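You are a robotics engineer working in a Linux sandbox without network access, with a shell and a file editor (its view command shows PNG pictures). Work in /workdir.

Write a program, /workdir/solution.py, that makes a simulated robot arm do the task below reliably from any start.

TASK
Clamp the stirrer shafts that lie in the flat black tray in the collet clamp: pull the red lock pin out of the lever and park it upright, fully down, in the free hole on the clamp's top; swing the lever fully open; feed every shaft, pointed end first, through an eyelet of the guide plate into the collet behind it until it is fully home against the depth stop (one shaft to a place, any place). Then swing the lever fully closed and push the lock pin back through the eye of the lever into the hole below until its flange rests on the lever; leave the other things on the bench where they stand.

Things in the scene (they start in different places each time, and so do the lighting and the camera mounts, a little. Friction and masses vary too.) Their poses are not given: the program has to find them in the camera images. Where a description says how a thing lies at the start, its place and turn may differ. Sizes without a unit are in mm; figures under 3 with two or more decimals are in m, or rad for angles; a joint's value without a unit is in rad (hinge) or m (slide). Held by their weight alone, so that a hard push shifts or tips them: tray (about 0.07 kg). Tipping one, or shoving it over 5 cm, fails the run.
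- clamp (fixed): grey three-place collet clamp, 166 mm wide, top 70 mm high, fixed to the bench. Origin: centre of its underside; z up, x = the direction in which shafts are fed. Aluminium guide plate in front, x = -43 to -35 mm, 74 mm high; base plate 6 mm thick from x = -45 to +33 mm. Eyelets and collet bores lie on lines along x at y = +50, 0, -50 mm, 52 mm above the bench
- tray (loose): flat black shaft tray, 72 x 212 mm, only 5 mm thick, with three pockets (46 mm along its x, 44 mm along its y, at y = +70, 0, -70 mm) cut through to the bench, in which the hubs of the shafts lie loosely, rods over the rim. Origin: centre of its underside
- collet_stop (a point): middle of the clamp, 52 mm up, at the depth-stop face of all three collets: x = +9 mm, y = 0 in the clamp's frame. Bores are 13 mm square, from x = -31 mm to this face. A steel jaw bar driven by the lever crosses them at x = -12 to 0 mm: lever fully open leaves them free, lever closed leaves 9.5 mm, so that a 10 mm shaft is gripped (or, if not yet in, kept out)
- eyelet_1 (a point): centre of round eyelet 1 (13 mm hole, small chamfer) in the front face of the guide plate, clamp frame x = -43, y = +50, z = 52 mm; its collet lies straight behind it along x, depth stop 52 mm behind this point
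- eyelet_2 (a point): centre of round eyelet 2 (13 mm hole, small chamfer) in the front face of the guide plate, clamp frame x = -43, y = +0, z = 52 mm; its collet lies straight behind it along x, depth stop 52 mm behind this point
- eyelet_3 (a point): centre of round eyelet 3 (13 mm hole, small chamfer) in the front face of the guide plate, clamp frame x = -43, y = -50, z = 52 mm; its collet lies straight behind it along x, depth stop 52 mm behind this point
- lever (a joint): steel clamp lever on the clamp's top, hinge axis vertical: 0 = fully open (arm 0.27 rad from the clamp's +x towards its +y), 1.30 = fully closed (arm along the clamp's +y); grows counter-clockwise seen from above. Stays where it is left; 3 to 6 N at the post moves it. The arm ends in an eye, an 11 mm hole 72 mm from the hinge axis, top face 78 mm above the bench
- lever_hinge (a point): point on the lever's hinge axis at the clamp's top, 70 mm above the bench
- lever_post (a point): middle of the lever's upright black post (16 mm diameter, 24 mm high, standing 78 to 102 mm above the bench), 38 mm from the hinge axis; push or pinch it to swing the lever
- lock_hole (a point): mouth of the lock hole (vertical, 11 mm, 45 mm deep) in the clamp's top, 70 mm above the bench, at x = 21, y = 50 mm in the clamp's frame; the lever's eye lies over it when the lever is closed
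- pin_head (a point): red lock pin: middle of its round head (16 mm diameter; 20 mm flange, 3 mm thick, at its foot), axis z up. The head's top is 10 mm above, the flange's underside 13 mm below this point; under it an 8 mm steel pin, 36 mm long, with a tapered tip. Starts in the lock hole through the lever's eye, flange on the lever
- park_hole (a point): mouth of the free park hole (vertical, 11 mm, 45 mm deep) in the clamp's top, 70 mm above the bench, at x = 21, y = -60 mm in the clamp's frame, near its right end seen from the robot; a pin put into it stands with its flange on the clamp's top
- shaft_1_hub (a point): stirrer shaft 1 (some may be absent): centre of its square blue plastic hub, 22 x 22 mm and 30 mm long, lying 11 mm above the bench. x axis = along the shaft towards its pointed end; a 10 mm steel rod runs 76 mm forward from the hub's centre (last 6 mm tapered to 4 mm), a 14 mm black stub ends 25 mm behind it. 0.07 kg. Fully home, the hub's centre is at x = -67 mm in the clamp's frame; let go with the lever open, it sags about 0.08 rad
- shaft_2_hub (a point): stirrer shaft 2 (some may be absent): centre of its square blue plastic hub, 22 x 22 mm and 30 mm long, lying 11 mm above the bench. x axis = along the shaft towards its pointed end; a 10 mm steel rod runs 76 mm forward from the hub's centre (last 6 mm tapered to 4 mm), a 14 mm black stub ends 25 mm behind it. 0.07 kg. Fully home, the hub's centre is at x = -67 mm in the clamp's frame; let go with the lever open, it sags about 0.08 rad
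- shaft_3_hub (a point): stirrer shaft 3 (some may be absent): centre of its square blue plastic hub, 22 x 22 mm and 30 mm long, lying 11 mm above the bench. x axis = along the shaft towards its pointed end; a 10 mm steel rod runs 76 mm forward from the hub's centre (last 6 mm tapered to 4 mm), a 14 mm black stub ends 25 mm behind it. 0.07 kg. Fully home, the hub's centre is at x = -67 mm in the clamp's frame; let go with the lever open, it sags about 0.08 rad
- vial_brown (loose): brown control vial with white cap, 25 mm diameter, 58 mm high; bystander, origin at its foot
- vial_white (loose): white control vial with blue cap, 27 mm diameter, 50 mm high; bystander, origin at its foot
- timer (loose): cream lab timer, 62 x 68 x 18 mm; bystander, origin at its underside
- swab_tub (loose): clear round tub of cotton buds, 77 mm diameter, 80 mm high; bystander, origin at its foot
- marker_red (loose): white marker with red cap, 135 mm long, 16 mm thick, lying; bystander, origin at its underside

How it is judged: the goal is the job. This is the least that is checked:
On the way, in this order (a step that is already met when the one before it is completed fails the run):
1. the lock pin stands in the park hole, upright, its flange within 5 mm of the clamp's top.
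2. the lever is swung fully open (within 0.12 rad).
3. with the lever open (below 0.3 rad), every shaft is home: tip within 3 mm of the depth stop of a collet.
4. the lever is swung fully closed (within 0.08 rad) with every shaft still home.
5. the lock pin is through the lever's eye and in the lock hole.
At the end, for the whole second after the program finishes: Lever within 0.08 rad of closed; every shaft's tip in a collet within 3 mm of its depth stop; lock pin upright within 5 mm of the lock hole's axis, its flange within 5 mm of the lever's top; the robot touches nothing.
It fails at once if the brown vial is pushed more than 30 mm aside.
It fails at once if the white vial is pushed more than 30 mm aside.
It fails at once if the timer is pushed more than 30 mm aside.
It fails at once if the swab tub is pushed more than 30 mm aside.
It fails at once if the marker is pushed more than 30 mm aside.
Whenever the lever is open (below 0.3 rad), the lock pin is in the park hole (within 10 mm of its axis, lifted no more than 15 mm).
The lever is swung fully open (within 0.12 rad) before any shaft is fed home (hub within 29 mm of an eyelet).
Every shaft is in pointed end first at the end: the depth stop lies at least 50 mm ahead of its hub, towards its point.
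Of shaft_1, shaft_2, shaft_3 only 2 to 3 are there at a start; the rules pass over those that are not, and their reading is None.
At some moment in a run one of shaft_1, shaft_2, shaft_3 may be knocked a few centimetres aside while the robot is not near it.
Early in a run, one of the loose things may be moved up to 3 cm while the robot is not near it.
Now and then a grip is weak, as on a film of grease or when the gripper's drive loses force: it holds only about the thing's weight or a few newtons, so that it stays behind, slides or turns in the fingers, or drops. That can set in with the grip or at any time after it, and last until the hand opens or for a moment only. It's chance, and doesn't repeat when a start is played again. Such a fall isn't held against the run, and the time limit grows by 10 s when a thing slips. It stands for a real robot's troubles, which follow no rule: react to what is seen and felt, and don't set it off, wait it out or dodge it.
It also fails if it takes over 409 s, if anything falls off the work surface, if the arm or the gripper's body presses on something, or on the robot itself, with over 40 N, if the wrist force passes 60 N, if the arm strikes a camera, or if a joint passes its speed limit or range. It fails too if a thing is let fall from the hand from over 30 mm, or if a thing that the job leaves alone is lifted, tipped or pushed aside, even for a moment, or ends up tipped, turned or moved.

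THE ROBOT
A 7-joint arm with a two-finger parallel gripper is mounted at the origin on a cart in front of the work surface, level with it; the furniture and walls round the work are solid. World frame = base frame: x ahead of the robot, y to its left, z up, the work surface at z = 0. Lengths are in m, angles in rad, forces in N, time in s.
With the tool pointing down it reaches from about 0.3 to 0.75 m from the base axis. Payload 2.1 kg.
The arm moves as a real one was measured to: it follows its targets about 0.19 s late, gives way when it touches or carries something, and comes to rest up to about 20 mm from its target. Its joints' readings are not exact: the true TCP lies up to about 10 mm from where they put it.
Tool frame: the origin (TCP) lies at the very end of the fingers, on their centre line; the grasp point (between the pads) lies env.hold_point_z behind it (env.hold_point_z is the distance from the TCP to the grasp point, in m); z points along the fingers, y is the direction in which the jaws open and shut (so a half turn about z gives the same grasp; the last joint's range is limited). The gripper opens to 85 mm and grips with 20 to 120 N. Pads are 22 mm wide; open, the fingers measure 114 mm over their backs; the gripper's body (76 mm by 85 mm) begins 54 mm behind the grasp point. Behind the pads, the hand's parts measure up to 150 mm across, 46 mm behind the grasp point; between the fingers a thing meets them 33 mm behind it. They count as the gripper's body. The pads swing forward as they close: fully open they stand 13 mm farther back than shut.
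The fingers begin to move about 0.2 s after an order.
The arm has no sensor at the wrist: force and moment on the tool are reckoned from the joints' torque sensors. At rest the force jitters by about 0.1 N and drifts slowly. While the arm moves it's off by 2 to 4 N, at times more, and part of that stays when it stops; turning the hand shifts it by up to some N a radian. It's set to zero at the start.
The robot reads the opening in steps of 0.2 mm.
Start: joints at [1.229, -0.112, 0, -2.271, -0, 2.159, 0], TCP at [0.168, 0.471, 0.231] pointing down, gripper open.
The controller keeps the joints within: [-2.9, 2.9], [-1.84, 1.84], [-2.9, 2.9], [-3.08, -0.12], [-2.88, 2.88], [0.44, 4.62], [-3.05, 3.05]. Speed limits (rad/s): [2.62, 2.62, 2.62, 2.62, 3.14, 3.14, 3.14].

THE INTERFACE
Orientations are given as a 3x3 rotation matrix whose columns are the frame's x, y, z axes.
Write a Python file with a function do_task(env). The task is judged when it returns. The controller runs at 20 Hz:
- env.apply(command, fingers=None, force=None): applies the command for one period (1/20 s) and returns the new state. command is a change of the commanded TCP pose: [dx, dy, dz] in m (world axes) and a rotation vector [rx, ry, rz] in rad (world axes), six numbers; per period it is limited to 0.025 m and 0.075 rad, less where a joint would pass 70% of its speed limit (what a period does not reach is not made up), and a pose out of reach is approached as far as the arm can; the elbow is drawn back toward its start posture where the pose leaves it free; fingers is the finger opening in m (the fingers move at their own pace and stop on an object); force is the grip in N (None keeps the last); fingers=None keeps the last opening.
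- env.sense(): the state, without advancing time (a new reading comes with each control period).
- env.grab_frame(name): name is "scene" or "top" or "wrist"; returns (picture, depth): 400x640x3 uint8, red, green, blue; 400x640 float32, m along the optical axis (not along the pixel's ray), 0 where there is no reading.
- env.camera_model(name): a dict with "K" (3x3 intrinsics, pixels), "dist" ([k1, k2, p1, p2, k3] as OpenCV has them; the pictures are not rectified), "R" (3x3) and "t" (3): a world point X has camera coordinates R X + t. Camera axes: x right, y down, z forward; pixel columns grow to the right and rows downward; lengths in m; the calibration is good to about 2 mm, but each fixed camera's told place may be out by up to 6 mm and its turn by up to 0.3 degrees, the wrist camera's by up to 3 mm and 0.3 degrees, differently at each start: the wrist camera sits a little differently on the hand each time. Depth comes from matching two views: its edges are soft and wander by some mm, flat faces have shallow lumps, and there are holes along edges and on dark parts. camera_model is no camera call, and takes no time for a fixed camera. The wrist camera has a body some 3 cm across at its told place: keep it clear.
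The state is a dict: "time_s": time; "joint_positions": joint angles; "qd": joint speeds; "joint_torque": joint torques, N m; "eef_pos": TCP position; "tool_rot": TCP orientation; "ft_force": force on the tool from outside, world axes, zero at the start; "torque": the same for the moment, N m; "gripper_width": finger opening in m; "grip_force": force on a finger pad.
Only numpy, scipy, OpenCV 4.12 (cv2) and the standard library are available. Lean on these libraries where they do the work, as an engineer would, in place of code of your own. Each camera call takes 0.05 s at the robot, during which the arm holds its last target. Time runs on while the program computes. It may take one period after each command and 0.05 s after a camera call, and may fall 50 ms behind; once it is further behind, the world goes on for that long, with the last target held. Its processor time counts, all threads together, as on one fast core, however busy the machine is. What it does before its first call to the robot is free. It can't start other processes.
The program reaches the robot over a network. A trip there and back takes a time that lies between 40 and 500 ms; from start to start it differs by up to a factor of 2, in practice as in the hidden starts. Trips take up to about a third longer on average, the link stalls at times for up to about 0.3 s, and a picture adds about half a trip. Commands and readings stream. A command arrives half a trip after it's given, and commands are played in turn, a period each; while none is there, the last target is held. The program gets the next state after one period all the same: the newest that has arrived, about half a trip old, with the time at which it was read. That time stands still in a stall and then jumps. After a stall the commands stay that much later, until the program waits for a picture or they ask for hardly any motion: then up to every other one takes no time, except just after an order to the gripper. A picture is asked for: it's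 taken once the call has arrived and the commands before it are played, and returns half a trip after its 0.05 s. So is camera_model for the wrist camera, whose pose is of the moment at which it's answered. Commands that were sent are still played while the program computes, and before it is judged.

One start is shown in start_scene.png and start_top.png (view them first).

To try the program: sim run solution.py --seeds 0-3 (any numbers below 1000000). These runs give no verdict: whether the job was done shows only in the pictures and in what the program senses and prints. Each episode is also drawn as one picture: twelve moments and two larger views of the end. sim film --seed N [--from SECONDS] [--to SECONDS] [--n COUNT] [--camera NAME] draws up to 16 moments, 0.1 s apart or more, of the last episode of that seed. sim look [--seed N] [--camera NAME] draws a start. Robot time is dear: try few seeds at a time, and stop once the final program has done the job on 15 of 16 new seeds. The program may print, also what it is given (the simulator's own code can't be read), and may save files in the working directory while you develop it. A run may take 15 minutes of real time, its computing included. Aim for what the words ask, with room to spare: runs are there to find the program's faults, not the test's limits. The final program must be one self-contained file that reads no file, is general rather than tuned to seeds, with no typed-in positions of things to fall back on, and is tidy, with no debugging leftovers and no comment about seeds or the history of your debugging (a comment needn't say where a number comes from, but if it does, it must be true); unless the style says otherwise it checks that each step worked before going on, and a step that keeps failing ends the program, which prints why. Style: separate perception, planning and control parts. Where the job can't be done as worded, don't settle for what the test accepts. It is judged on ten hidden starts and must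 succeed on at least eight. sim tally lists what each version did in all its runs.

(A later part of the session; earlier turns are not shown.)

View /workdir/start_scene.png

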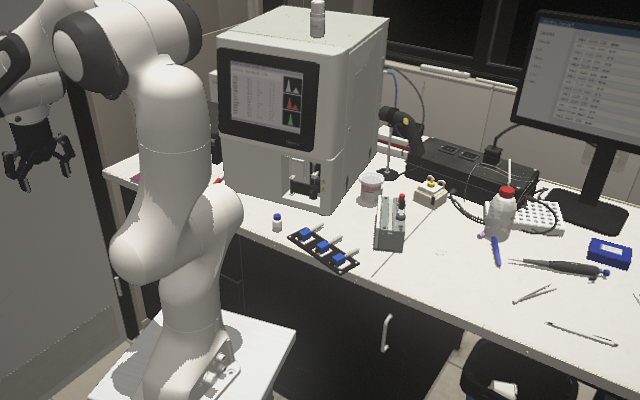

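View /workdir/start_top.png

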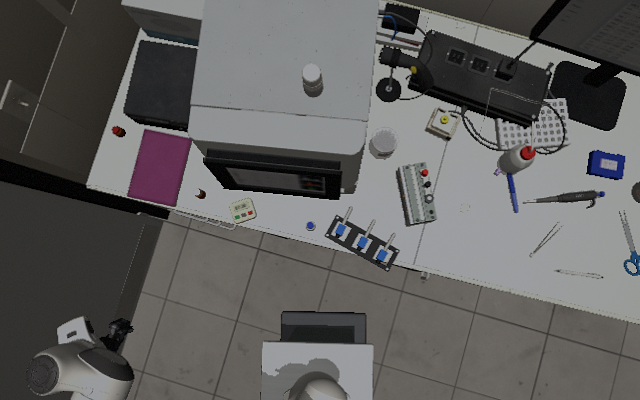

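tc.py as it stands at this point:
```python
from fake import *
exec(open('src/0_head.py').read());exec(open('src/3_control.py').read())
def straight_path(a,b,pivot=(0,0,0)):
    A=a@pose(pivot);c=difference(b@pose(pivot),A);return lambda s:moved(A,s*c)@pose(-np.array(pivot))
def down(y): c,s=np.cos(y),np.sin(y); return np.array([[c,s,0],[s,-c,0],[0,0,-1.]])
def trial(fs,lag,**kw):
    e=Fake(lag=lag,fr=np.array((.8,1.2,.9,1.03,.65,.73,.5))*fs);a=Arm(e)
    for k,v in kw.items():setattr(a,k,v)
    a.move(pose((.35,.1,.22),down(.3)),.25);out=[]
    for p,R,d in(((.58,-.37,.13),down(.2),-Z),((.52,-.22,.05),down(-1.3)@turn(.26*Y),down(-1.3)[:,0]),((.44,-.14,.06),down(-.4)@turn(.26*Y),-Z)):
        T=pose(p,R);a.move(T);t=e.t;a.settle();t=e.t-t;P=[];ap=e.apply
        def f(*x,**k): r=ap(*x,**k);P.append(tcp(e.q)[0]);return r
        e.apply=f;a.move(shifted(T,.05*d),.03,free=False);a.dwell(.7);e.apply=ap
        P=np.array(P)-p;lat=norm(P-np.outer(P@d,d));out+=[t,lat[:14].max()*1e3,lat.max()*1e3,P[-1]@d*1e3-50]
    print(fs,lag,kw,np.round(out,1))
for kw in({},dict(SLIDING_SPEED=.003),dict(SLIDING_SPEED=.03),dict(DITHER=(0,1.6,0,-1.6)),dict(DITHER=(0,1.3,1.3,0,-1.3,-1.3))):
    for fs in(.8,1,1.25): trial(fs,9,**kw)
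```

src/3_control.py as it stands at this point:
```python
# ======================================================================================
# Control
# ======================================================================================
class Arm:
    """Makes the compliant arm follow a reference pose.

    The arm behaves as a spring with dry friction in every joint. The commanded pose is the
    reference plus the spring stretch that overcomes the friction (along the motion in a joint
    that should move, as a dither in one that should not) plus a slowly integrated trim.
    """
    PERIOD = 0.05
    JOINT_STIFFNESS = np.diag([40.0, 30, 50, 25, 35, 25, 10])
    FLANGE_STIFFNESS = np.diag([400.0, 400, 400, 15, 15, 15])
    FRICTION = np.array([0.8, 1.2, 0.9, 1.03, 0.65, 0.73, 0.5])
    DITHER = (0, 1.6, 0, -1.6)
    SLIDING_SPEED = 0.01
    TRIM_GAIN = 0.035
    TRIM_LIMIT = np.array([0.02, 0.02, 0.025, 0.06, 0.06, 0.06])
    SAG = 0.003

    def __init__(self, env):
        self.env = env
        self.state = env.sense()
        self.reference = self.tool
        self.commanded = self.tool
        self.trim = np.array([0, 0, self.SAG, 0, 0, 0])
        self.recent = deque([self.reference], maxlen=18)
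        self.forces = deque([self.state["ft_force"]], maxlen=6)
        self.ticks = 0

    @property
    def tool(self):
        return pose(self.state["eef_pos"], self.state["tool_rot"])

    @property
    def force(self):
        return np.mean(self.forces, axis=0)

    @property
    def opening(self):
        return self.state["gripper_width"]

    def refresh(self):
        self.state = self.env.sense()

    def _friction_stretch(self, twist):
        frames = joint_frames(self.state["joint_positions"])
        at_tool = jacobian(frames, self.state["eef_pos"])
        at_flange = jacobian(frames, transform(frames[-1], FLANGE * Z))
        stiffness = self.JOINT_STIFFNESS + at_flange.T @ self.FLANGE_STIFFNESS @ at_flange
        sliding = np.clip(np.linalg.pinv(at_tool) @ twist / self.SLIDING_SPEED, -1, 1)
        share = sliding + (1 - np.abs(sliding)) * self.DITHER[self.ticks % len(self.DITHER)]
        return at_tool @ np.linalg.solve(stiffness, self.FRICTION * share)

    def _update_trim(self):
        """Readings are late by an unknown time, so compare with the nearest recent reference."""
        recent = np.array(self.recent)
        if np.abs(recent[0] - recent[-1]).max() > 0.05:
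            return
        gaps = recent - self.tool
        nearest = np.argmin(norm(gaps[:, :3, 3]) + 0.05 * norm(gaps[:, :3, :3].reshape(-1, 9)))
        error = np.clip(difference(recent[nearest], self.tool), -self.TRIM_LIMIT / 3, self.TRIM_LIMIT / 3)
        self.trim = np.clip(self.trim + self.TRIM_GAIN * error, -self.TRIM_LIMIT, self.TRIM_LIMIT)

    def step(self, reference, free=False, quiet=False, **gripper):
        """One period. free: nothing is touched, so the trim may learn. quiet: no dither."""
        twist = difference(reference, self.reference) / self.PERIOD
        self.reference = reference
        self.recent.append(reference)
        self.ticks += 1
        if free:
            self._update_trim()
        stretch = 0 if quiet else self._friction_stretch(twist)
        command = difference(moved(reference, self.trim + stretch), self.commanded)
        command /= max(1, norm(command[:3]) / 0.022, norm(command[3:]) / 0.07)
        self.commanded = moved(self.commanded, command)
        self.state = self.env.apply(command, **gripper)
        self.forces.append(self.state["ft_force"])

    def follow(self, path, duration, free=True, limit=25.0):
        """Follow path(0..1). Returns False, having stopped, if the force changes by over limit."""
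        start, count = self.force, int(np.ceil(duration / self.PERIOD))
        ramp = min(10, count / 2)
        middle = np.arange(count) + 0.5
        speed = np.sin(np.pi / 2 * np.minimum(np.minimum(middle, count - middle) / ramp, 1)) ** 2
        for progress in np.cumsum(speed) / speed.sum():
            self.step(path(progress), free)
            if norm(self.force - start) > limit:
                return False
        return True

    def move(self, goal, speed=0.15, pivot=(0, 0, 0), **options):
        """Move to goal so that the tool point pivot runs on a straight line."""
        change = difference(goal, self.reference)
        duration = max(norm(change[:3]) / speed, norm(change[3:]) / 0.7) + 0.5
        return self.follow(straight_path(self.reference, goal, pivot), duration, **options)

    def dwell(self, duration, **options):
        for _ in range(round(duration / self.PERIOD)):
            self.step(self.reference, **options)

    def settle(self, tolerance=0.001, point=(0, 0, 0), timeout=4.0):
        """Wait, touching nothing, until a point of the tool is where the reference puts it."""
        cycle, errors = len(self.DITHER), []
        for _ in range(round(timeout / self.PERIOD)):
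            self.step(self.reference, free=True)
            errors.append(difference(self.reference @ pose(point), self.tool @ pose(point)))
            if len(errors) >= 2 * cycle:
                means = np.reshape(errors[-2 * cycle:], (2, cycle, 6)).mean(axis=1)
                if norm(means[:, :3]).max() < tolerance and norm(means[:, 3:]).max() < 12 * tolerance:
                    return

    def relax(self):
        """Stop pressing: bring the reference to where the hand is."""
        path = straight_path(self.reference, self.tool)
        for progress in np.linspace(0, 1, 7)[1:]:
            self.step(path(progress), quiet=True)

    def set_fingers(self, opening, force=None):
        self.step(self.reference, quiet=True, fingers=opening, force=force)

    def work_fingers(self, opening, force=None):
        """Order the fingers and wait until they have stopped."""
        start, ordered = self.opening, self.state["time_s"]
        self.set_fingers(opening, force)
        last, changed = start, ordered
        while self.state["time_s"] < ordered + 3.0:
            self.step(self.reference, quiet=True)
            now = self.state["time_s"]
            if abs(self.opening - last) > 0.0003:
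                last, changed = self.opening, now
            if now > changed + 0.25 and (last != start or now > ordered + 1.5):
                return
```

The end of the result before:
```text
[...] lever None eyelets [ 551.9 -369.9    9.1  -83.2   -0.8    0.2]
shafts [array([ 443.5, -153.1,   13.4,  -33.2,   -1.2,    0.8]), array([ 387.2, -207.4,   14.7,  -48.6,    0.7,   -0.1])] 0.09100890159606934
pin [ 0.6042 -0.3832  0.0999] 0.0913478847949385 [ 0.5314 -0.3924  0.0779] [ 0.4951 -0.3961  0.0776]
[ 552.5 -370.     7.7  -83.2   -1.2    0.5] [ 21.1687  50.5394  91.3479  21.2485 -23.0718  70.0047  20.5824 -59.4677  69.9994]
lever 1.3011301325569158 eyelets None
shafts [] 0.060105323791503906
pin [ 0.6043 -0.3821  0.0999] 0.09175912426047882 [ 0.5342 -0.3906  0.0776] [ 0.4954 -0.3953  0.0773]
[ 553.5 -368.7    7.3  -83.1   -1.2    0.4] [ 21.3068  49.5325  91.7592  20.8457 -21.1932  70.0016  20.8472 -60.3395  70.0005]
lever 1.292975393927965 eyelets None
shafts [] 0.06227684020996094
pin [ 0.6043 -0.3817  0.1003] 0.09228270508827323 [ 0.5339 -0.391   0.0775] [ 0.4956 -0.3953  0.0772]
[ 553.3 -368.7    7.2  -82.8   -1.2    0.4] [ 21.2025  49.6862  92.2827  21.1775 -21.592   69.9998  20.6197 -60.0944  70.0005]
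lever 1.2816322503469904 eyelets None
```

```bash
cd /workdir; cat > src/2_planning.py <<'E'
# ======================================================================================
# Planning
# ======================================================================================
DOWN = turn(np.pi * X)
INTO_TOP = turn(np.pi / 2 * Z) @ turn(np.pi / 2 * Y)
SAFE_HEIGHT = 0.135
AMPLE = 0.025


def hand_pose(position, yaw, lean=0.0):
    """The hand pointing down with its x towards yaw, leaning back by lean."""
    return pose(position, turn(yaw * Z) @ DOWN @ turn(lean * Y))


def over(place):
    """The hand above a place on the clamp's top, looking along the clamp. Clamp frame."""
    return hand_pose([place[0], place[1], SAFE_HEIGHT], np.pi / 2)


def at_post(angle, height=POST_TOP - 0.014):
    """The hand with its jaws on the lever's post, across the lever. Clamp frame."""
    return hand_pose(post_place(angle) * [1, 1, 0] + height * Z, angle + LEVER_OPEN_BEARING)


def entering(part, hole, depth, aside=(0, 0)):
    """A part with its tip at a depth in a hole (a pose at the mouth, x inwards)."""
    return hole @ pose([depth - part.tip, *aside])


def grasp_lying(part, lying, up, lean):
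    """The hand on a lying part's handle, with the pads' lowest corner clear of what it lies on."""
    level = frame_along(lying[:3, 3], up, np.cross(up, lying[:3, 0])) @ pose(rotation=turn(np.pi / 2 * Y))
    below = 0.0055 if part is Shaft else 0.0075
    depth = (below - 0.011 * abs(np.sin(lean))) / np.cos(lean)
    return level @ hand_pose(np.zeros(3), 0, lean) @ pose(depth * Z)


def solve_joints(tool):
    """Joint angles for a hand pose with the elbow up, or None if it is out of reach."""
    heading = bearing(tool[:, 3])
    spin = np.angle(np.exp(1j * (heading - bearing(tool[:, 1]) - np.pi / 2)))
    joints = np.array([heading, 0.3, 0, -2.1, 0, 2.4, spin])
    for _ in range(20):
        frames = joint_frames(joints)
        reached = frames[-1] @ pose(TOOL_LENGTH * Z)
        error = difference(tool, reached)
        if norm(error) < 0.002:
            inside = (JOINT_LIMITS[:, 0] + 0.08 < joints) & (joints < JOINT_LIMITS[:, 1] - 0.08)
            return joints if inside.all() else None
        weights = np.array([1, 1, 0.2, 1, 1, 1, 1])
        step = weights * np.linalg.lstsq(jacobian(frames, reached[:3, 3]) * weights, error, rcond=None)[0]
        joints = joints + step / max(1, 2 * np.abs(step).max())
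    return None


class Planner:
    """Chooses hand poses and routes that keep the arm, as a set of spheres, off the obstacles."""
    HAND = np.array([[0, -0.02, -0.02, 0.012], [0, 0.02, -0.02, 0.012], [0, -0.04, -0.07, 0.025],
                     [0, 0.04, -0.07, 0.025], [0, 0, -0.11, 0.045], [0, 0, -0.16, 0.045],
                     [0.04, 0.04, -0.2, 0.038], [0, 0, -0.23, 0.048], [0, 0, -0.28, 0.05], [0, 0, -0.33, 0.05]])
    WRIST = np.array([[0, 0, 0, 0.06], [0, 0.075, 0, 0.055], [0, 0.06, -0.12, 0.055]])

    def __init__(self, obstacles, clamp, camera_mount):
        self.obstacles, self.clamp = obstacles, clamp
        self.hand = np.vstack([self.HAND, [*camera_mount[:3, 3], 0.025]])

    def _gap(self, centres, radii):
        beside = cdist(centres[:, :2], self.obstacles[:, :2], "sqeuclidean")
        above = np.maximum(centres[:, 2:] - self.obstacles[:, 2], 0)
        return (np.sqrt((beside + above ** 2).min(axis=1)) - radii).min()

    def clearance(self, tool):
        joints = solve_joints(tool)
        if joints is None:
            return -1.0
        hand = transform(tool, self.hand[:, :3])
        wrist = transform(joint_frames(joints)[4], self.WRIST[:, :3])
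        from_clamp = (clamp_distance(self.clamp, hand) - self.hand[:, 3])[2:].min()
        return min(self._gap(np.vstack([hand, wrist]), np.r_[self.hand[:, 3], self.WRIST[:, 3]]),
                   AMPLE if from_clamp > 0.005 else from_clamp - 0.005)

    def choose(self, options, poses_of):
        """The first option whose hand poses have ample room, else the roomiest; None if none fits."""
        best, most = None, 0.0
        for option in options:
            room = min(self.clearance(tool) for tool in poses_of(option))
            if room > most + 0.002:
                best, most = option, room
            if room >= AMPLE:
                break
        return best

    def grasp(self, part, lying, up, leans):
        """A grasp of a lying part, at the first of the leans (degrees) that has room."""
        options = [grasp_lying(part, lying, up, np.radians(lean)) @ pose(rotation=turn(flip * Z))
                   for flip in (0, np.pi) for lean in leans]
        return self.choose(options, lambda tool: (tool, shifted(tool, 0.06 * Z)))

    def spin(self, part, hole, depth, grip, spins):
        """The hole's pose, turned about its axis by the first of the spins that gives the arm room."""
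        options = [hole @ pose(rotation=turn(np.radians(spin) * X)) for spin in spins]
        return self.choose(options, lambda spun: [entering(part, spun, d) @ inverse(grip) for d in (-0.012, depth)])

    def resting_place(self, part, others):
        """A pose, lying on free bench in front of the clamp, where a part can be gripped afresh."""
        def room(place):
            line = transform(place, np.linspace(-part.tail, part.tip, 8)[:, None] * X)
            gaps = [clamp_distance(self.clamp, line).min() - 0.055,
                    self.clearance(grasp_lying(part, place, Z, 0.26))]
            return min(gaps + [cdist(line[:, :2], [other[:2]]).min() - 0.045 for other in others])

        return max((self.clamp @ pose([x, y, part.width / 2], turn(yaw * Z)) for yaw in (0.8, 0.4, 1.2, 0)
                    for x in (-0.16, -0.18, -0.2, -0.14) for y in (-0.02, 0, 0.02)), key=room)

    def route(self, start, goal, load, pivot):
        """Waypoints from start to goal. load: points, in the tool frame, of what is carried."""
        def raised(tool):
            lowest = transform(tool, load)[:, 2].min()
            return shifted(tool, max(0, SAFE_HEIGHT - lowest) * Z)

        def room(waypoints):
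            tools = [straight_path(a, b, pivot)(s) for a, b in zip([start] + waypoints, waypoints)
                     for s in (0.2, 0.4, 0.6, 0.8, 1)]
            gaps = [clamp_distance(shifted(self.clamp, 0.03 * Z), transform(tool, load)).min()
                    for tool in [start] + tools]
            if min(gaps) < min(gaps[0], gaps[-1], 0.02) - 0.004:
                return -1.0
            return min(self.clearance(tool) for tool in tools)

        high = [raised(start), raised(goal)]
        middle = (high[0][:3, 3] + high[1][:3, 3]) / 2
        drawn_in = hand_pose([*(0.42 * middle[:2] / norm(middle[:2])), middle[2] + 0.03], bearing(middle))
        routes = [[goal], high + [goal], [high[0], drawn_in, high[1], goal]]
        if norm(difference(goal, start)[3:]) > 2.2:
            return routes[-1]
        enough = min(self.clearance(start), self.clearance(goal), 0.02) - 0.005
        return next((route for route in routes if room(route) >= enough), routes[-1])


E
cat > src/4_task.py <<'E'
# ======================================================================================
# Task
# ======================================================================================
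class Job:
    ATTEMPTS = 5
    GRIP_FORCE = 70
    JAW_ROOM = 0.013
    LOOK_OPENING = 0.05
    STAND_OFF = 0.008
    PIN_DEPTH = Pin.tip - Pin.shoulder
    SHAFT_LEANS = (15, 20, 25, 30, 8, 0, -10)
    SEARCH = 0.0035 * np.array([(0, 0), (0, 1), (0, -1), (1, 0), (-1, 0)])

    def __init__(self, env):
        self.env, self.arm = env, Arm(env)
        top = Camera(env.camera_model("top"))
        self.wrist = Camera(env.camera_model("wrist"), self.arm.tool)
        for _ in range(self.ATTEMPTS):
            view = View(top, *env.grab_frame("top"))
            clamp = survey_clamp(view)
            self.hubs = [] if clamp is None else survey_hubs(view, clamp)
            if 2 <= len(self.hubs) <= len(EYELETS):
                break
        else:
            raise StepFailed("the top camera doesn't show the clamp with two or three shafts")
        self.planner = Planner(survey_obstacles(view, clamp, self.arm.tool), clamp, self.wrist.mount)
        # The joint readings err differently in each posture, so the clamp is located
        # separately for work on its top and on its front.
        self.top = self.front = clamp
        self.jaw_offset = 0.0
        self.count = len(self.hubs)
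        self.tray = np.mean(self.hubs, axis=0)
        self.filled = []

    def say(self, text):
        print(f"{self.arm.state['time_s']:6.1f} s  {text}")

    def run(self):
        self.say(f"found the clamp and {self.count} shafts")
        self.swing_to_bench()
        self.locate_top()
        self.move_pin(LOCK_HOLE, PARK_HOLE)
        self.say("the lock pin is parked")
        self.swing_lever(0.0)
        self.locate_front()
        for eyelet in EYELETS[-self.count:]:
            self.load_shaft(eyelet)
            self.say(f"shaft {len(self.filled)} of {self.count} is home")
        self.close_on_shafts()
        self.move_pin(PARK_HOLE, LOCK_HOLE)
        self.say("the lever is locked: done")

    # ---------------------------------------------------------------- moving and looking
    def look(self):
        self.arm.dwell(0.5, quiet=True)
        for _ in range(self.ATTEMPTS):
            frame = self.env.grab_frame("wrist")
            self.arm.refresh()
            if self.arm.speed < 0.005:
                break
        return View(self.wrist, *frame, self.arm.tool)

    def travel(self, goal, load=np.zeros((1, 3)), speed=0.2):
        for waypoint in self.planner.route(self.arm.reference, goal, load, load[-1]):
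            if norm(difference(waypoint, self.arm.reference)) > 1e-4:
                if not self.arm.move(waypoint, speed, load[-1]):
                    self.arm.relax()
                    raise StepFailed("the hand ran into something on its way")

    def look_from(self, tool, opening=LOOK_OPENING):
        self.arm.set_fingers(opening)
        self.travel(tool)
        return self.look()

    def swing_to_bench(self):
        """Turn about the base with the arm drawn in, clear of the things on the bench."""
        start = self.arm.reference
        first, last = bearing(start[:, 3]), bearing(self.top[:, 3])

        def path(progress):
            heading = first + progress * (last - first)
            radius = np.interp(progress, [0, 0.35], [norm(start[:2, 3]), 0.39])
            return pose(turn(heading * Z) @ [radius, 0, start[2, 3]], turn((heading - first) * Z) @ start[:3, :3])

        if not self.arm.follow(path, abs(last - first) / 0.6 + 0.5):
            raise StepFailed("the hand ran into something on its way to the bench")

    def locate_top(self):
        for _ in range(self.ATTEMPTS):
            view = self.look_from(self.top @ shifted(over(LOCK_HOLE), 0.015 * Z))
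            pin = self.standing_pin(view, LOCK_HOLE, reach=0.04)
            if pin is None:
                continue
            self.top = view.bench_frame(pin[:3, 3], bearing(self.top[:, 0])) @ pose(-LOCK_HOLE * [1, 1, 0])
            seen = [pin[:3, 3], find_hinge(view, self.top), find_hole(view, self.top, PARK_HOLE, reach=0.02)]
            if all(point is not None for point in seen):
                self.top = self.planner.clamp = fit_clamp(view, [LOCK_HOLE, HINGE, PARK_HOLE], seen)
                return
        raise StepFailed("the wrist camera doesn't show the lock pin, the hinge and the park hole")

    def locate_front(self):
        for attempt in range(self.ATTEMPTS):
            lookout = self.top @ hand_pose([-0.05 + 0.008 * attempt, -0.01, SAFE_HEIGHT], 0, 0.2)
            rolled = [moved(lookout, np.r_[0, 0, 0, roll * self.top[:3, 0]]) for roll in (0, 0.15, 0.3)]
            front = find_clamp_by_eyelets(self.look_from(max(rolled, key=self.planner.clearance), 0.085), self.top)
            if front is not None:
                self.front = front
                return
        raise StepFailed("the wrist camera doesn't show the three eyelets")

    # ---------------------------------------------------------------- gripping
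    def take(self, part, grasp, lift):
        """Grip a part and raise it a little. Returns its pose in the hand, or None if it isn't held well."""
        grasp = grasp @ pose(-self.jaw_offset * Y)
        self.arm.set_fingers(part.width + self.JAW_ROOM)
        self.arm.move(shifted(grasp, 0.026 * Z), 0.1)
        self.arm.settle(0.002)
        self.arm.move(grasp, 0.04, free=False, limit=10)
        self.arm.settle(0.0012, timeout=1.5)
        self.arm.work_fingers(0, self.GRIP_FORCE)
        if abs(self.arm.opening - part.width) < 0.005:
            before = self.arm.tool
            self.arm.move(shifted(self.arm.reference, lift), 0.05, free=False)
            return before, find_held(self.look(), part, self.top)
        return self.arm.tool, None

    def pick(self, part, seen, grasp, lift):
        closed_at, grip = self.take(part, grasp, lift)
        if grip is not None and not slipped(inverse(closed_at) @ seen, grip, 0.005, 0.12):
            self.jaw_offset = grip[1, 3]
            return grip
        self.say(f"the {part.name} slipped or stayed behind: gripping it afresh")
        self.arm.move(closed_at, 0.04, free=False, limit=8)
        self.release(part)
        return None

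    def release(self, part):
        self.arm.dwell(0.3, quiet=True)
        self.arm.work_fingers(part.width + self.JAW_ROOM)
        self.arm.move(self.arm.reference @ pose(-0.05 * Z), 0.08, free=False)

    def lay_down(self, part, grip):
        """Lay a badly held part on the bench: tip first, then the handle on an arc about the tip."""
        self.say(f"laying the {part.name} down to grip it afresh")
        place = self.planner.resting_place(part, self.hubs)
        hand = grasp_lying(part, place, Z, 0.26)
        if grip[0, 0] < -0.5:
            hand = hand @ pose(rotation=turn(np.pi * Z))
        self.travel(shifted(hand, (part.tip + 0.01) * Z), carried(part, grip), 0.12)
        view = self.look()
        grip = find_held(view, part, self.top)
        if grip is not None:
            axis, forward = (hand @ grip)[:3, 0], place[:3, 0]
            droop = np.arctan2(-axis[2], axis @ forward)
            place = shifted(place, (part.width / 2 - view.height_of(place[:3, 3])) * Z)
            hand = shifted(hand, place[:3, 3] - (hand @ grip)[:3, 3])

            def arc(progress):
                angle = max(droop, 0.2) * (1 - progress)
                return shifted(hand, part.tip * (np.sin(angle) * Z + (1 - np.cos(angle)) * forward))

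            self.arm.move(arc(0), 0.08)
            self.arm.set_fingers(0, 20)
            self.arm.follow(arc, 1 + 1.5 * abs(droop), free=False, limit=20)
        elif self.arm.opening > part.rod_radius:
            self.arm.move(hand, 0.03, free=False, limit=8)
        self.arm.dwell(0.5)
        self.arm.relax()
        self.release(part)
        return place[:3, 3]

    def search(self, part, hint):
        """Look for a lying part, first near a hint. Returns its pose and the view."""
        feed_side = transform(self.top, [-0.1, -0.04, 0])
        lookouts = [hand_pose([hint[0], hint[1], 0.09], bearing(hint), 0.35)]
        if clamp_distance(self.top, hint * [1, 1, 0]) < 0.07:
            lookouts = [hand_pose([hint[0], hint[1], SAFE_HEIGHT], bearing(hint), 0.15)]
        lookouts += [hand_pose([*spot[:2], 0.18], bearing(spot), 0.3)
                     for spot in (feed_side, self.tray, transform(self.top, [0.07, 0, 0]))]
        for lookout in lookouts:
            if self.planner.clearance(lookout) > 0.01:
                view = self.look_from(lookout, 0.085)
                lying = self.nearest_lying(view, part, hint)
                if lying is not None:
                    return lying, view
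        raise StepFailed(f"no {part.name} is to be seen on the bench")

    def nearest_lying(self, view, part, hint):
        return min(find_lying(view, part, self.top), key=lambda T: norm(T[:2, 3] - hint[:2]), default=None)

    def pick_lying(self, part, hint, leans):
        """Find a lying part and pick it up. Returns its pose in the hand (or None) and where it lay."""
        lying, view = self.search(part, hint)
        for final in (False, True):
            grasp = self.planner.grasp(part, lying, view.up, leans)
            if grasp is None:
                raise StepFailed(f"the {part.name} lies where the hand has no room")
            if not final:
                closer = self.look_from(shifted(grasp, 0.05 * Z))
                again = self.nearest_lying(closer, part, lying[:3, 3])
                if again is not None and norm(again[:3, 3] - lying[:3, 3]) < 0.02:
                    lying, view = again, closer
        return self.pick(part, lying, grasp, 0.028 * view.up), lying[:3, 3]

    # ---------------------------------------------------------------- inserting
    def insert(self, part, grip, hole, depth):
        """Push the held part, waiting before a hole, to its bottom and let go.

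        Returns False, with the hand before the hole, if the part slips on the way in.
        """
        def tool_at(tip_depth):
            return entering(part, hole, tip_depth, aside) @ inverse(grip)

        def reached():
            return transform(inverse(hole) @ self.arm.tool @ grip, part.tip * X)[0]

        for aside in self.SEARCH:
            before, grip = grip, find_held(self.look(), part, self.top)
            if grip is None or slipped(before, grip, 0.004, 0.1):
                return False
            self.arm.move(tool_at(-0.005), 0.03)
            self.arm.settle(point=transform(grip, part.tip * X))
            self.arm.move(tool_at(0.016), 0.025, free=False, limit=12)
            self.arm.dwell(0.8)
            if reached() > 0.007:
                self.arm.move(tool_at(depth + 0.01), 0.035, free=False, limit=15)
                self.arm.dwell(1.0)
                self.arm.relax()
                held = find_near(self.look(), part, self.arm.tool @ grip, 0.04, self.arm.tool[:3, 1])
                if held is not None and is_inside(part, hole, held):
                    self.release(part)
                    return True
            self.say(f"the {part.name} didn't go in: backing off")
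            self.arm.move(tool_at(-self.STAND_OFF), 0.04, free=False)
        return False

    # ---------------------------------------------------------------- the lock pin
    def standing_pin(self, view, mouth, reach=0.025):
        seated = entering(Pin, self.top @ pose(mouth, INTO_TOP), self.PIN_DEPTH)
        return find_near(view, Pin, seated, reach)

    def pin_in(self, mouth):
        """Look at a hole. Returns the pin's pose and its flange's gap if it stands there."""
        view = self.look_from(self.top @ over(mouth))
        pin = self.standing_pin(view, mouth)
        if pin is None or norm((transform(inverse(self.top), pin[:3, 3]) - mouth)[:2]) > 0.007:
            return None, None
        return pin, view.height_of(pin[:3, 3]) - Pin.shoulder - mouth[2]

    def move_pin(self, source, target):
        hole = self.locate_hole(target)
        for _ in range(self.ATTEMPTS):
            pin, _ = self.pin_in(source)
            if pin is not None:
                grasp = pose(transform(pin, 0.006 * X), (self.top @ over(source))[:3, :3])
                grip = self.pick(Pin, pin, grasp, 0.028 * self.top[:3, 2])
            else:
                grip, _ = self.pick_lying(Pin, self.arm.tool[:3, 3], (45, 35))
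            if grip is None:
                continue
            spun = self.carry_pin(grip, hole)
            if self.insert(Pin, grip, spun, self.PIN_DEPTH):
                source = target
            elif self.arm.opening > Pin.rod_radius:
                self.lay_down(Pin, grip)
            pin, gap = self.pin_in(target)
            if pin is not None:
                if gap < 0.003:
                    return
                source = target
        raise StepFailed("the lock pin could not be seated in its hole")

    def locate_hole(self, mouth):
        for attempt in range(self.ATTEMPTS):
            view = self.look_from(self.top @ over(LOCK_HOLE + (0.02 - 0.008 * attempt) * Y))
            centre = find_hole(view, self.top, mouth)
            if centre is not None:
                return pose(centre, self.top[:3, :3] @ INTO_TOP)
        raise StepFailed("the hole for the lock pin isn't to be seen")

    def carry_pin(self, grip, hole):
        """Bring the pin over a hole, its tip passing above the lever's post."""
        hole = self.planner.spin(Pin, hole, self.PIN_DEPTH, grip, (0, 45, -45, 90, -90, 135, -135, 180))
        if hole is None:
            raise StepFailed("the hand has no room to insert the lock pin as it is held")
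        load = carried(Pin, grip)
        tip = transform(inverse(self.top) @ self.arm.reference, load[-1])
        self.arm.move(shifted(self.arm.reference, (POST_TOP + 0.012 - tip[2]) * self.top[:3, 2]), 0.08, free=False)
        mouth_height = transform(inverse(self.top), hole[:3, 3])[2]
        for depth in (mouth_height - POST_TOP - 0.012, -self.STAND_OFF):
            self.arm.move(entering(Pin, hole, depth) @ inverse(grip), 0.1, load[-1])
        return hole

    # ---------------------------------------------------------------- the lever
    def see_lever(self, angle):
        """Look at the lever where it is believed to be. Returns the clamp's pose there and the angle."""
        for attempt in range(self.ATTEMPTS):
            view = self.look_from(self.top @ at_post(angle, SAFE_HEIGHT + 0.01 * attempt), 0.085 if attempt else 0.05)
            hinge = find_hinge(view, self.top)
            if hinge is not None:
                clamp = view.bench_frame(hinge, bearing(self.top[:, 0])) @ pose(-HINGE * [1, 1, 0])
                seen = find_lever_angle(view, clamp)
                if seen is not None:
                    return clamp, seen
        raise StepFailed("the lever isn't to be seen")

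    def swing_lever(self, goal):
        clamp, angle = self.see_lever(LEVER_CLOSED - goal)
        sense = 1 if goal > 0 else -1
        for attempt in range(self.ATTEMPTS):
            def arc(progress):
                return clamp @ at_post(angle + progress * (goal - angle)) @ pose(-self.jaw_offset * Y)

            self.arm.set_fingers(0.032)
            self.arm.move(shifted(arc(0), 0.025 * Z), 0.1)
            self.arm.settle(0.003)
            self.arm.move(arc(0), 0.05, free=False, limit=10)
            self.arm.work_fingers(0, 20)
            self.arm.follow(arc, 1 + 2 * abs(goal - angle), free=False)
            # The arm gives way under the lever's drag, so aim past the end of the swing.
            self.arm.move(arc(1) @ pose(-sense * (0.018 + 0.005 * attempt) * Y), 0.03, free=False, limit=20)
            self.arm.dwell(1.0)
            self.arm.relax()
            self.release(Pin)
            clamp, angle = self.see_lever(goal)
            if abs(angle - goal) < 0.055:
                self.say(f"the lever is {'closed' if goal else 'open'} ({angle:.2f} rad)")
                return
        raise StepFailed(f"the lever stays at {angle:.2f} rad instead of {goal:.2f}")

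    # ---------------------------------------------------------------- the shafts
    def load_shaft(self, eyelet):
        hint = min(self.hubs, key=lambda hub: norm(hub - self.top[:3, 3]))
        self.hubs = [hub for hub in self.hubs if hub is not hint]
        for _ in range(self.ATTEMPTS):
            grip, hint = self.pick_lying(Shaft, hint, self.SHAFT_LEANS)
            if grip is None:
                continue
            hole = self.planner.spin(Shaft, self.front @ pose(eyelet), BORE_DEPTH, grip, (0, 8, 16, 24, 32))
            if hole is not None:
                self.travel(entering(Shaft, hole, -0.012) @ inverse(grip), carried(Shaft, grip), 0.12)
                if self.insert(Shaft, grip, hole, BORE_DEPTH) and self.ensure_home(eyelet, self.look()):
                    self.filled.append(eyelet)
                    return
            hint = self.arm.tool[:3, 3]
            if Shaft.rod_radius < self.arm.opening < Shaft.width + 0.01:
                held = find_held(self.look(), Shaft, self.top)
                hint = self.lay_down(Shaft, grip if held is None else held)
        raise StepFailed("a shaft could not be fed home")

    def shortfall(self, eyelet, view):
        """How far the shaft in an eyelet is from home, or None if none is seen there."""
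        hole = self.front @ pose(eyelet)
        for roll in (0, 0.4):
            guess = entering(Shaft, hole, BORE_DEPTH - 0.012) @ pose(rotation=turn(0.06 * Y) @ turn(roll * X))
            shaft = find_near(view, Shaft, guess, 0.03, np.eye(3))
            if shaft is not None:
                return BORE_DEPTH - transform(inverse(hole) @ shaft, Shaft.tip * X)[0]
        return None

    def ensure_home(self, eyelet, view):
        """Check a released shaft and, if it is short, push it home by its tail with shut fingers."""
        for _ in range(self.ATTEMPTS):
            short = self.shortfall(eyelet, view)
            if short is None or short < 0.002:
                return short is not None
            self.say(f"the shaft is {1000 * short:.0f} mm short: pushing it home")
            tail = self.front @ pose(eyelet + (BORE_DEPTH - Shaft.tip - Shaft.tail) * X - 0.006 * Z)
            options = [tail @ pose(rotation=turn(roll * X)) @ hand_pose([-0.011, self.jaw_offset, -0.008], 0)
                       for roll in (0, 0.15, 0.3)]
            home, ahead = max(options, key=self.planner.clearance), self.front[:3, 0]
            behind = shifted(home, -(short + 0.012) * ahead)
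            self.arm.set_fingers(0, 20)
            self.travel(shifted(behind, 0.04 * Z))
            self.arm.move(behind, 0.06, limit=10)
            self.arm.settle(0.0015)
            self.arm.move(shifted(home, 0.014 * ahead), 0.03, free=False, limit=15)
            self.arm.dwell(0.8)
            self.arm.move(shifted(home, -0.008 * ahead), 0.05, free=False)
            self.arm.move(shifted(self.arm.reference, 0.05 * Z), 0.1)
            view = self.look_from(shifted(home, 0.065 * Z + 0.035 * ahead))
        raise StepFailed("a shaft sticks short of the depth stop")

    def close_on_shafts(self):
        self.swing_lever(LEVER_CLOSED)


def carried(part, grip):
    """Points along a held part in the tool frame, its tip last."""
    return transform(grip, np.linspace(-part.tail, part.tip, 5)[:, None] * X)


def slipped(before, after, shift, angle):
    """Whether a part has slid or turned between the pads by more than the given amounts."""
    turned = np.arctan2(after[2, 0], after[0, 0]) - np.arctan2(before[2, 0], before[0, 0])
    return norm((after - before)[[0, 2], 3]) > shift or np.cos(turned) < np.cos(angle)


def is_inside(part, hole, held):
    """Whether a part's handle is on a hole's axis and so near that its rod must be well inside."""
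    local = inverse(hole) @ held
    return local[0, 3] + part.tip > 0.02 and norm(local[1:3, 3]) < 0.008 and local[0, 0] > np.cos(0.25)


def do_task(env):
    try:
        Job(env).run()
    except StepFailed as reason:
        print(f"Stopped: {reason}")
E
python3 - <<'E'
s=open('src/3_control.py').read()
s=s.replace("""    def refresh(self):""","""    @property
    def speed(self):
        frames = joint_frames(self.state["joint_positions"])
        return norm(jacobian(frames, self.state["eef_pos"])[:3] @ self.state["qd"])

    def refresh(self):""")
open('src/3_control.py','w').write(s)
E
cat > dbg.py <<'E'

def _f(x):
    if isinstance(x,np.ndarray) and x.shape==(4,4): return '[%.1f %.1f %.1f | %.1f %.1f %.1f]'%(*(x[:3,3]*1e3),np.degrees(bearing(x[:,0])),np.degrees(np.arctan2(x[2,0],np.hypot(x[0,0],x[1,0])*np.sign(x[0,0]))),np.degrees(np.arcsin(x[2,1])))
    if isinstance(x,(list,tuple)): return ' '.join(_f(i) for i in x)
    if isinstance(x,np.ndarray): return str((x*1e3).round(1))
    if isinstance(x,(float,np.floating)): return '%.4f'%x
    return str(x)
_J=[]
def _w(fn,name):
    def g(*a,**k):
        r=fn(*a,**k)
        if _J: print('   .%.1f f%d %s %s'%(_J[0].arm.state['time_s'],len(_J[0].env.frames)-1,name,_f(r)), _f(inverse(a[1])@a[2]) if name=='is_inside' else _f(a[0]) if name=='slipped' else '')
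        return r
    return g
for _n in 'find_held find_lying find_hole slipped is_inside find_clamp_by_eyelets'.split(): globals()[_n]=_w(globals()[_n],_n)
for _n in 'shortfall pin_in see_lever'.split(): setattr(Job,_n,_w(getattr(Job,_n),_n))
_run=Job.run
def _r(s): _J.append(s); _run(s)
Job.run=_r
E
cat > go.sh <<'E'
cat src/[0-4]*.py > solution.py; cat solution.py $2 dbg.py rec.py > t.py; sim run t.py --seeds $1
E
sh go.sh 0
```

```text
seed 0: ran (77.18 s, 0.3 s of it while the program computed)
  peaks (forces smoothed over 0.04 s; joint_speed as a share of its limit): {'wrist_N': 2.92, 'joint_speed': 0.33}
  printed:
       0.0 s  found the clamp and 2 shafts
       .8.0 f1 find_hole [ 495.9 -394.8   76.9] 
       .10.0 f2 find_hole [ 496.1 -394.7   77.1] 
       .11.9 f3 pin_in [604.2 -381.9 99.7 | -53.7 -88.9 -1.0] 0.0007 
       .19.4 f4 find_held [1.2 -0.5 -5.3 | 180.0 101.1 0.0] 
       .19.4 f4 slipped True [0.8 -0.7 -5.3 | -55.2 89.7 -0.2]
      19.4 s  the lock pin slipped or stayed behind: gripping it afresh
       .24.9 f5 pin_in [604.9 -382.9 99.7 | -53.7 -88.9 -1.0] 0.0006 
       .33.2 f7 find_held [-0.1 -0.3 -5.3 | 180.0 100.7 -0.0] 
       .33.2 f7 slipped True [0.0 -0.0 -5.5 | 139.7 90.1 0.0]
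      33.2 s  the lock pin slipped or stayed behind: gripping it afresh
       .38.7 f8 pin_in [605.2 -383.1 99.6 | -53.7 -88.9 -1.0] 0.0005 
       .46.1 f9 find_held [0.1 -0.8 -6.0 | -180.0 100.3 -0.0] 
       .46.1 f9 slipped True [0.2 -0.2 -5.8 | -60.7 89.9 -0.1]
      46.1 s  the lock pin slipped or stayed behind: gripping it afresh
       .51.7 f10 pin_in [605.0 -383.6 99.8 | -53.7 -88.9 -1.0] 0.0007 
       .58.8 f11 find_held [-0.4 -0.2 -5.1 | -180.0 100.5 0.0] 
       .58.8 f11 slipped True [-0.4 0.0 -5.0 | -133.6 90.1 -0.1]
      58.8 s  the lock pin slipped or stayed behind: gripping it afresh
       .64.2 f12 pin_in [604.6 -383.4 99.8 | -53.7 -88.9 -1.0] 0.0007 
       .71.8 f13 find_held [-0.2 -0.4 -4.8 | -180.0 101.1 -0.0] 
       .71.8 f13 slipped True [-0.3 -0.2 -5.0 | -123.4 90.1 -0.1]
      71.8 s  the lock pin slipped or stayed behind: gripping it afresh
    Stopped: the lock pin could not be seated in its hole
    saved /workdir/d/r217974190.pkl
seed 0 drawn, picture: /workdir/pics/film_28_0.png
1 run
```

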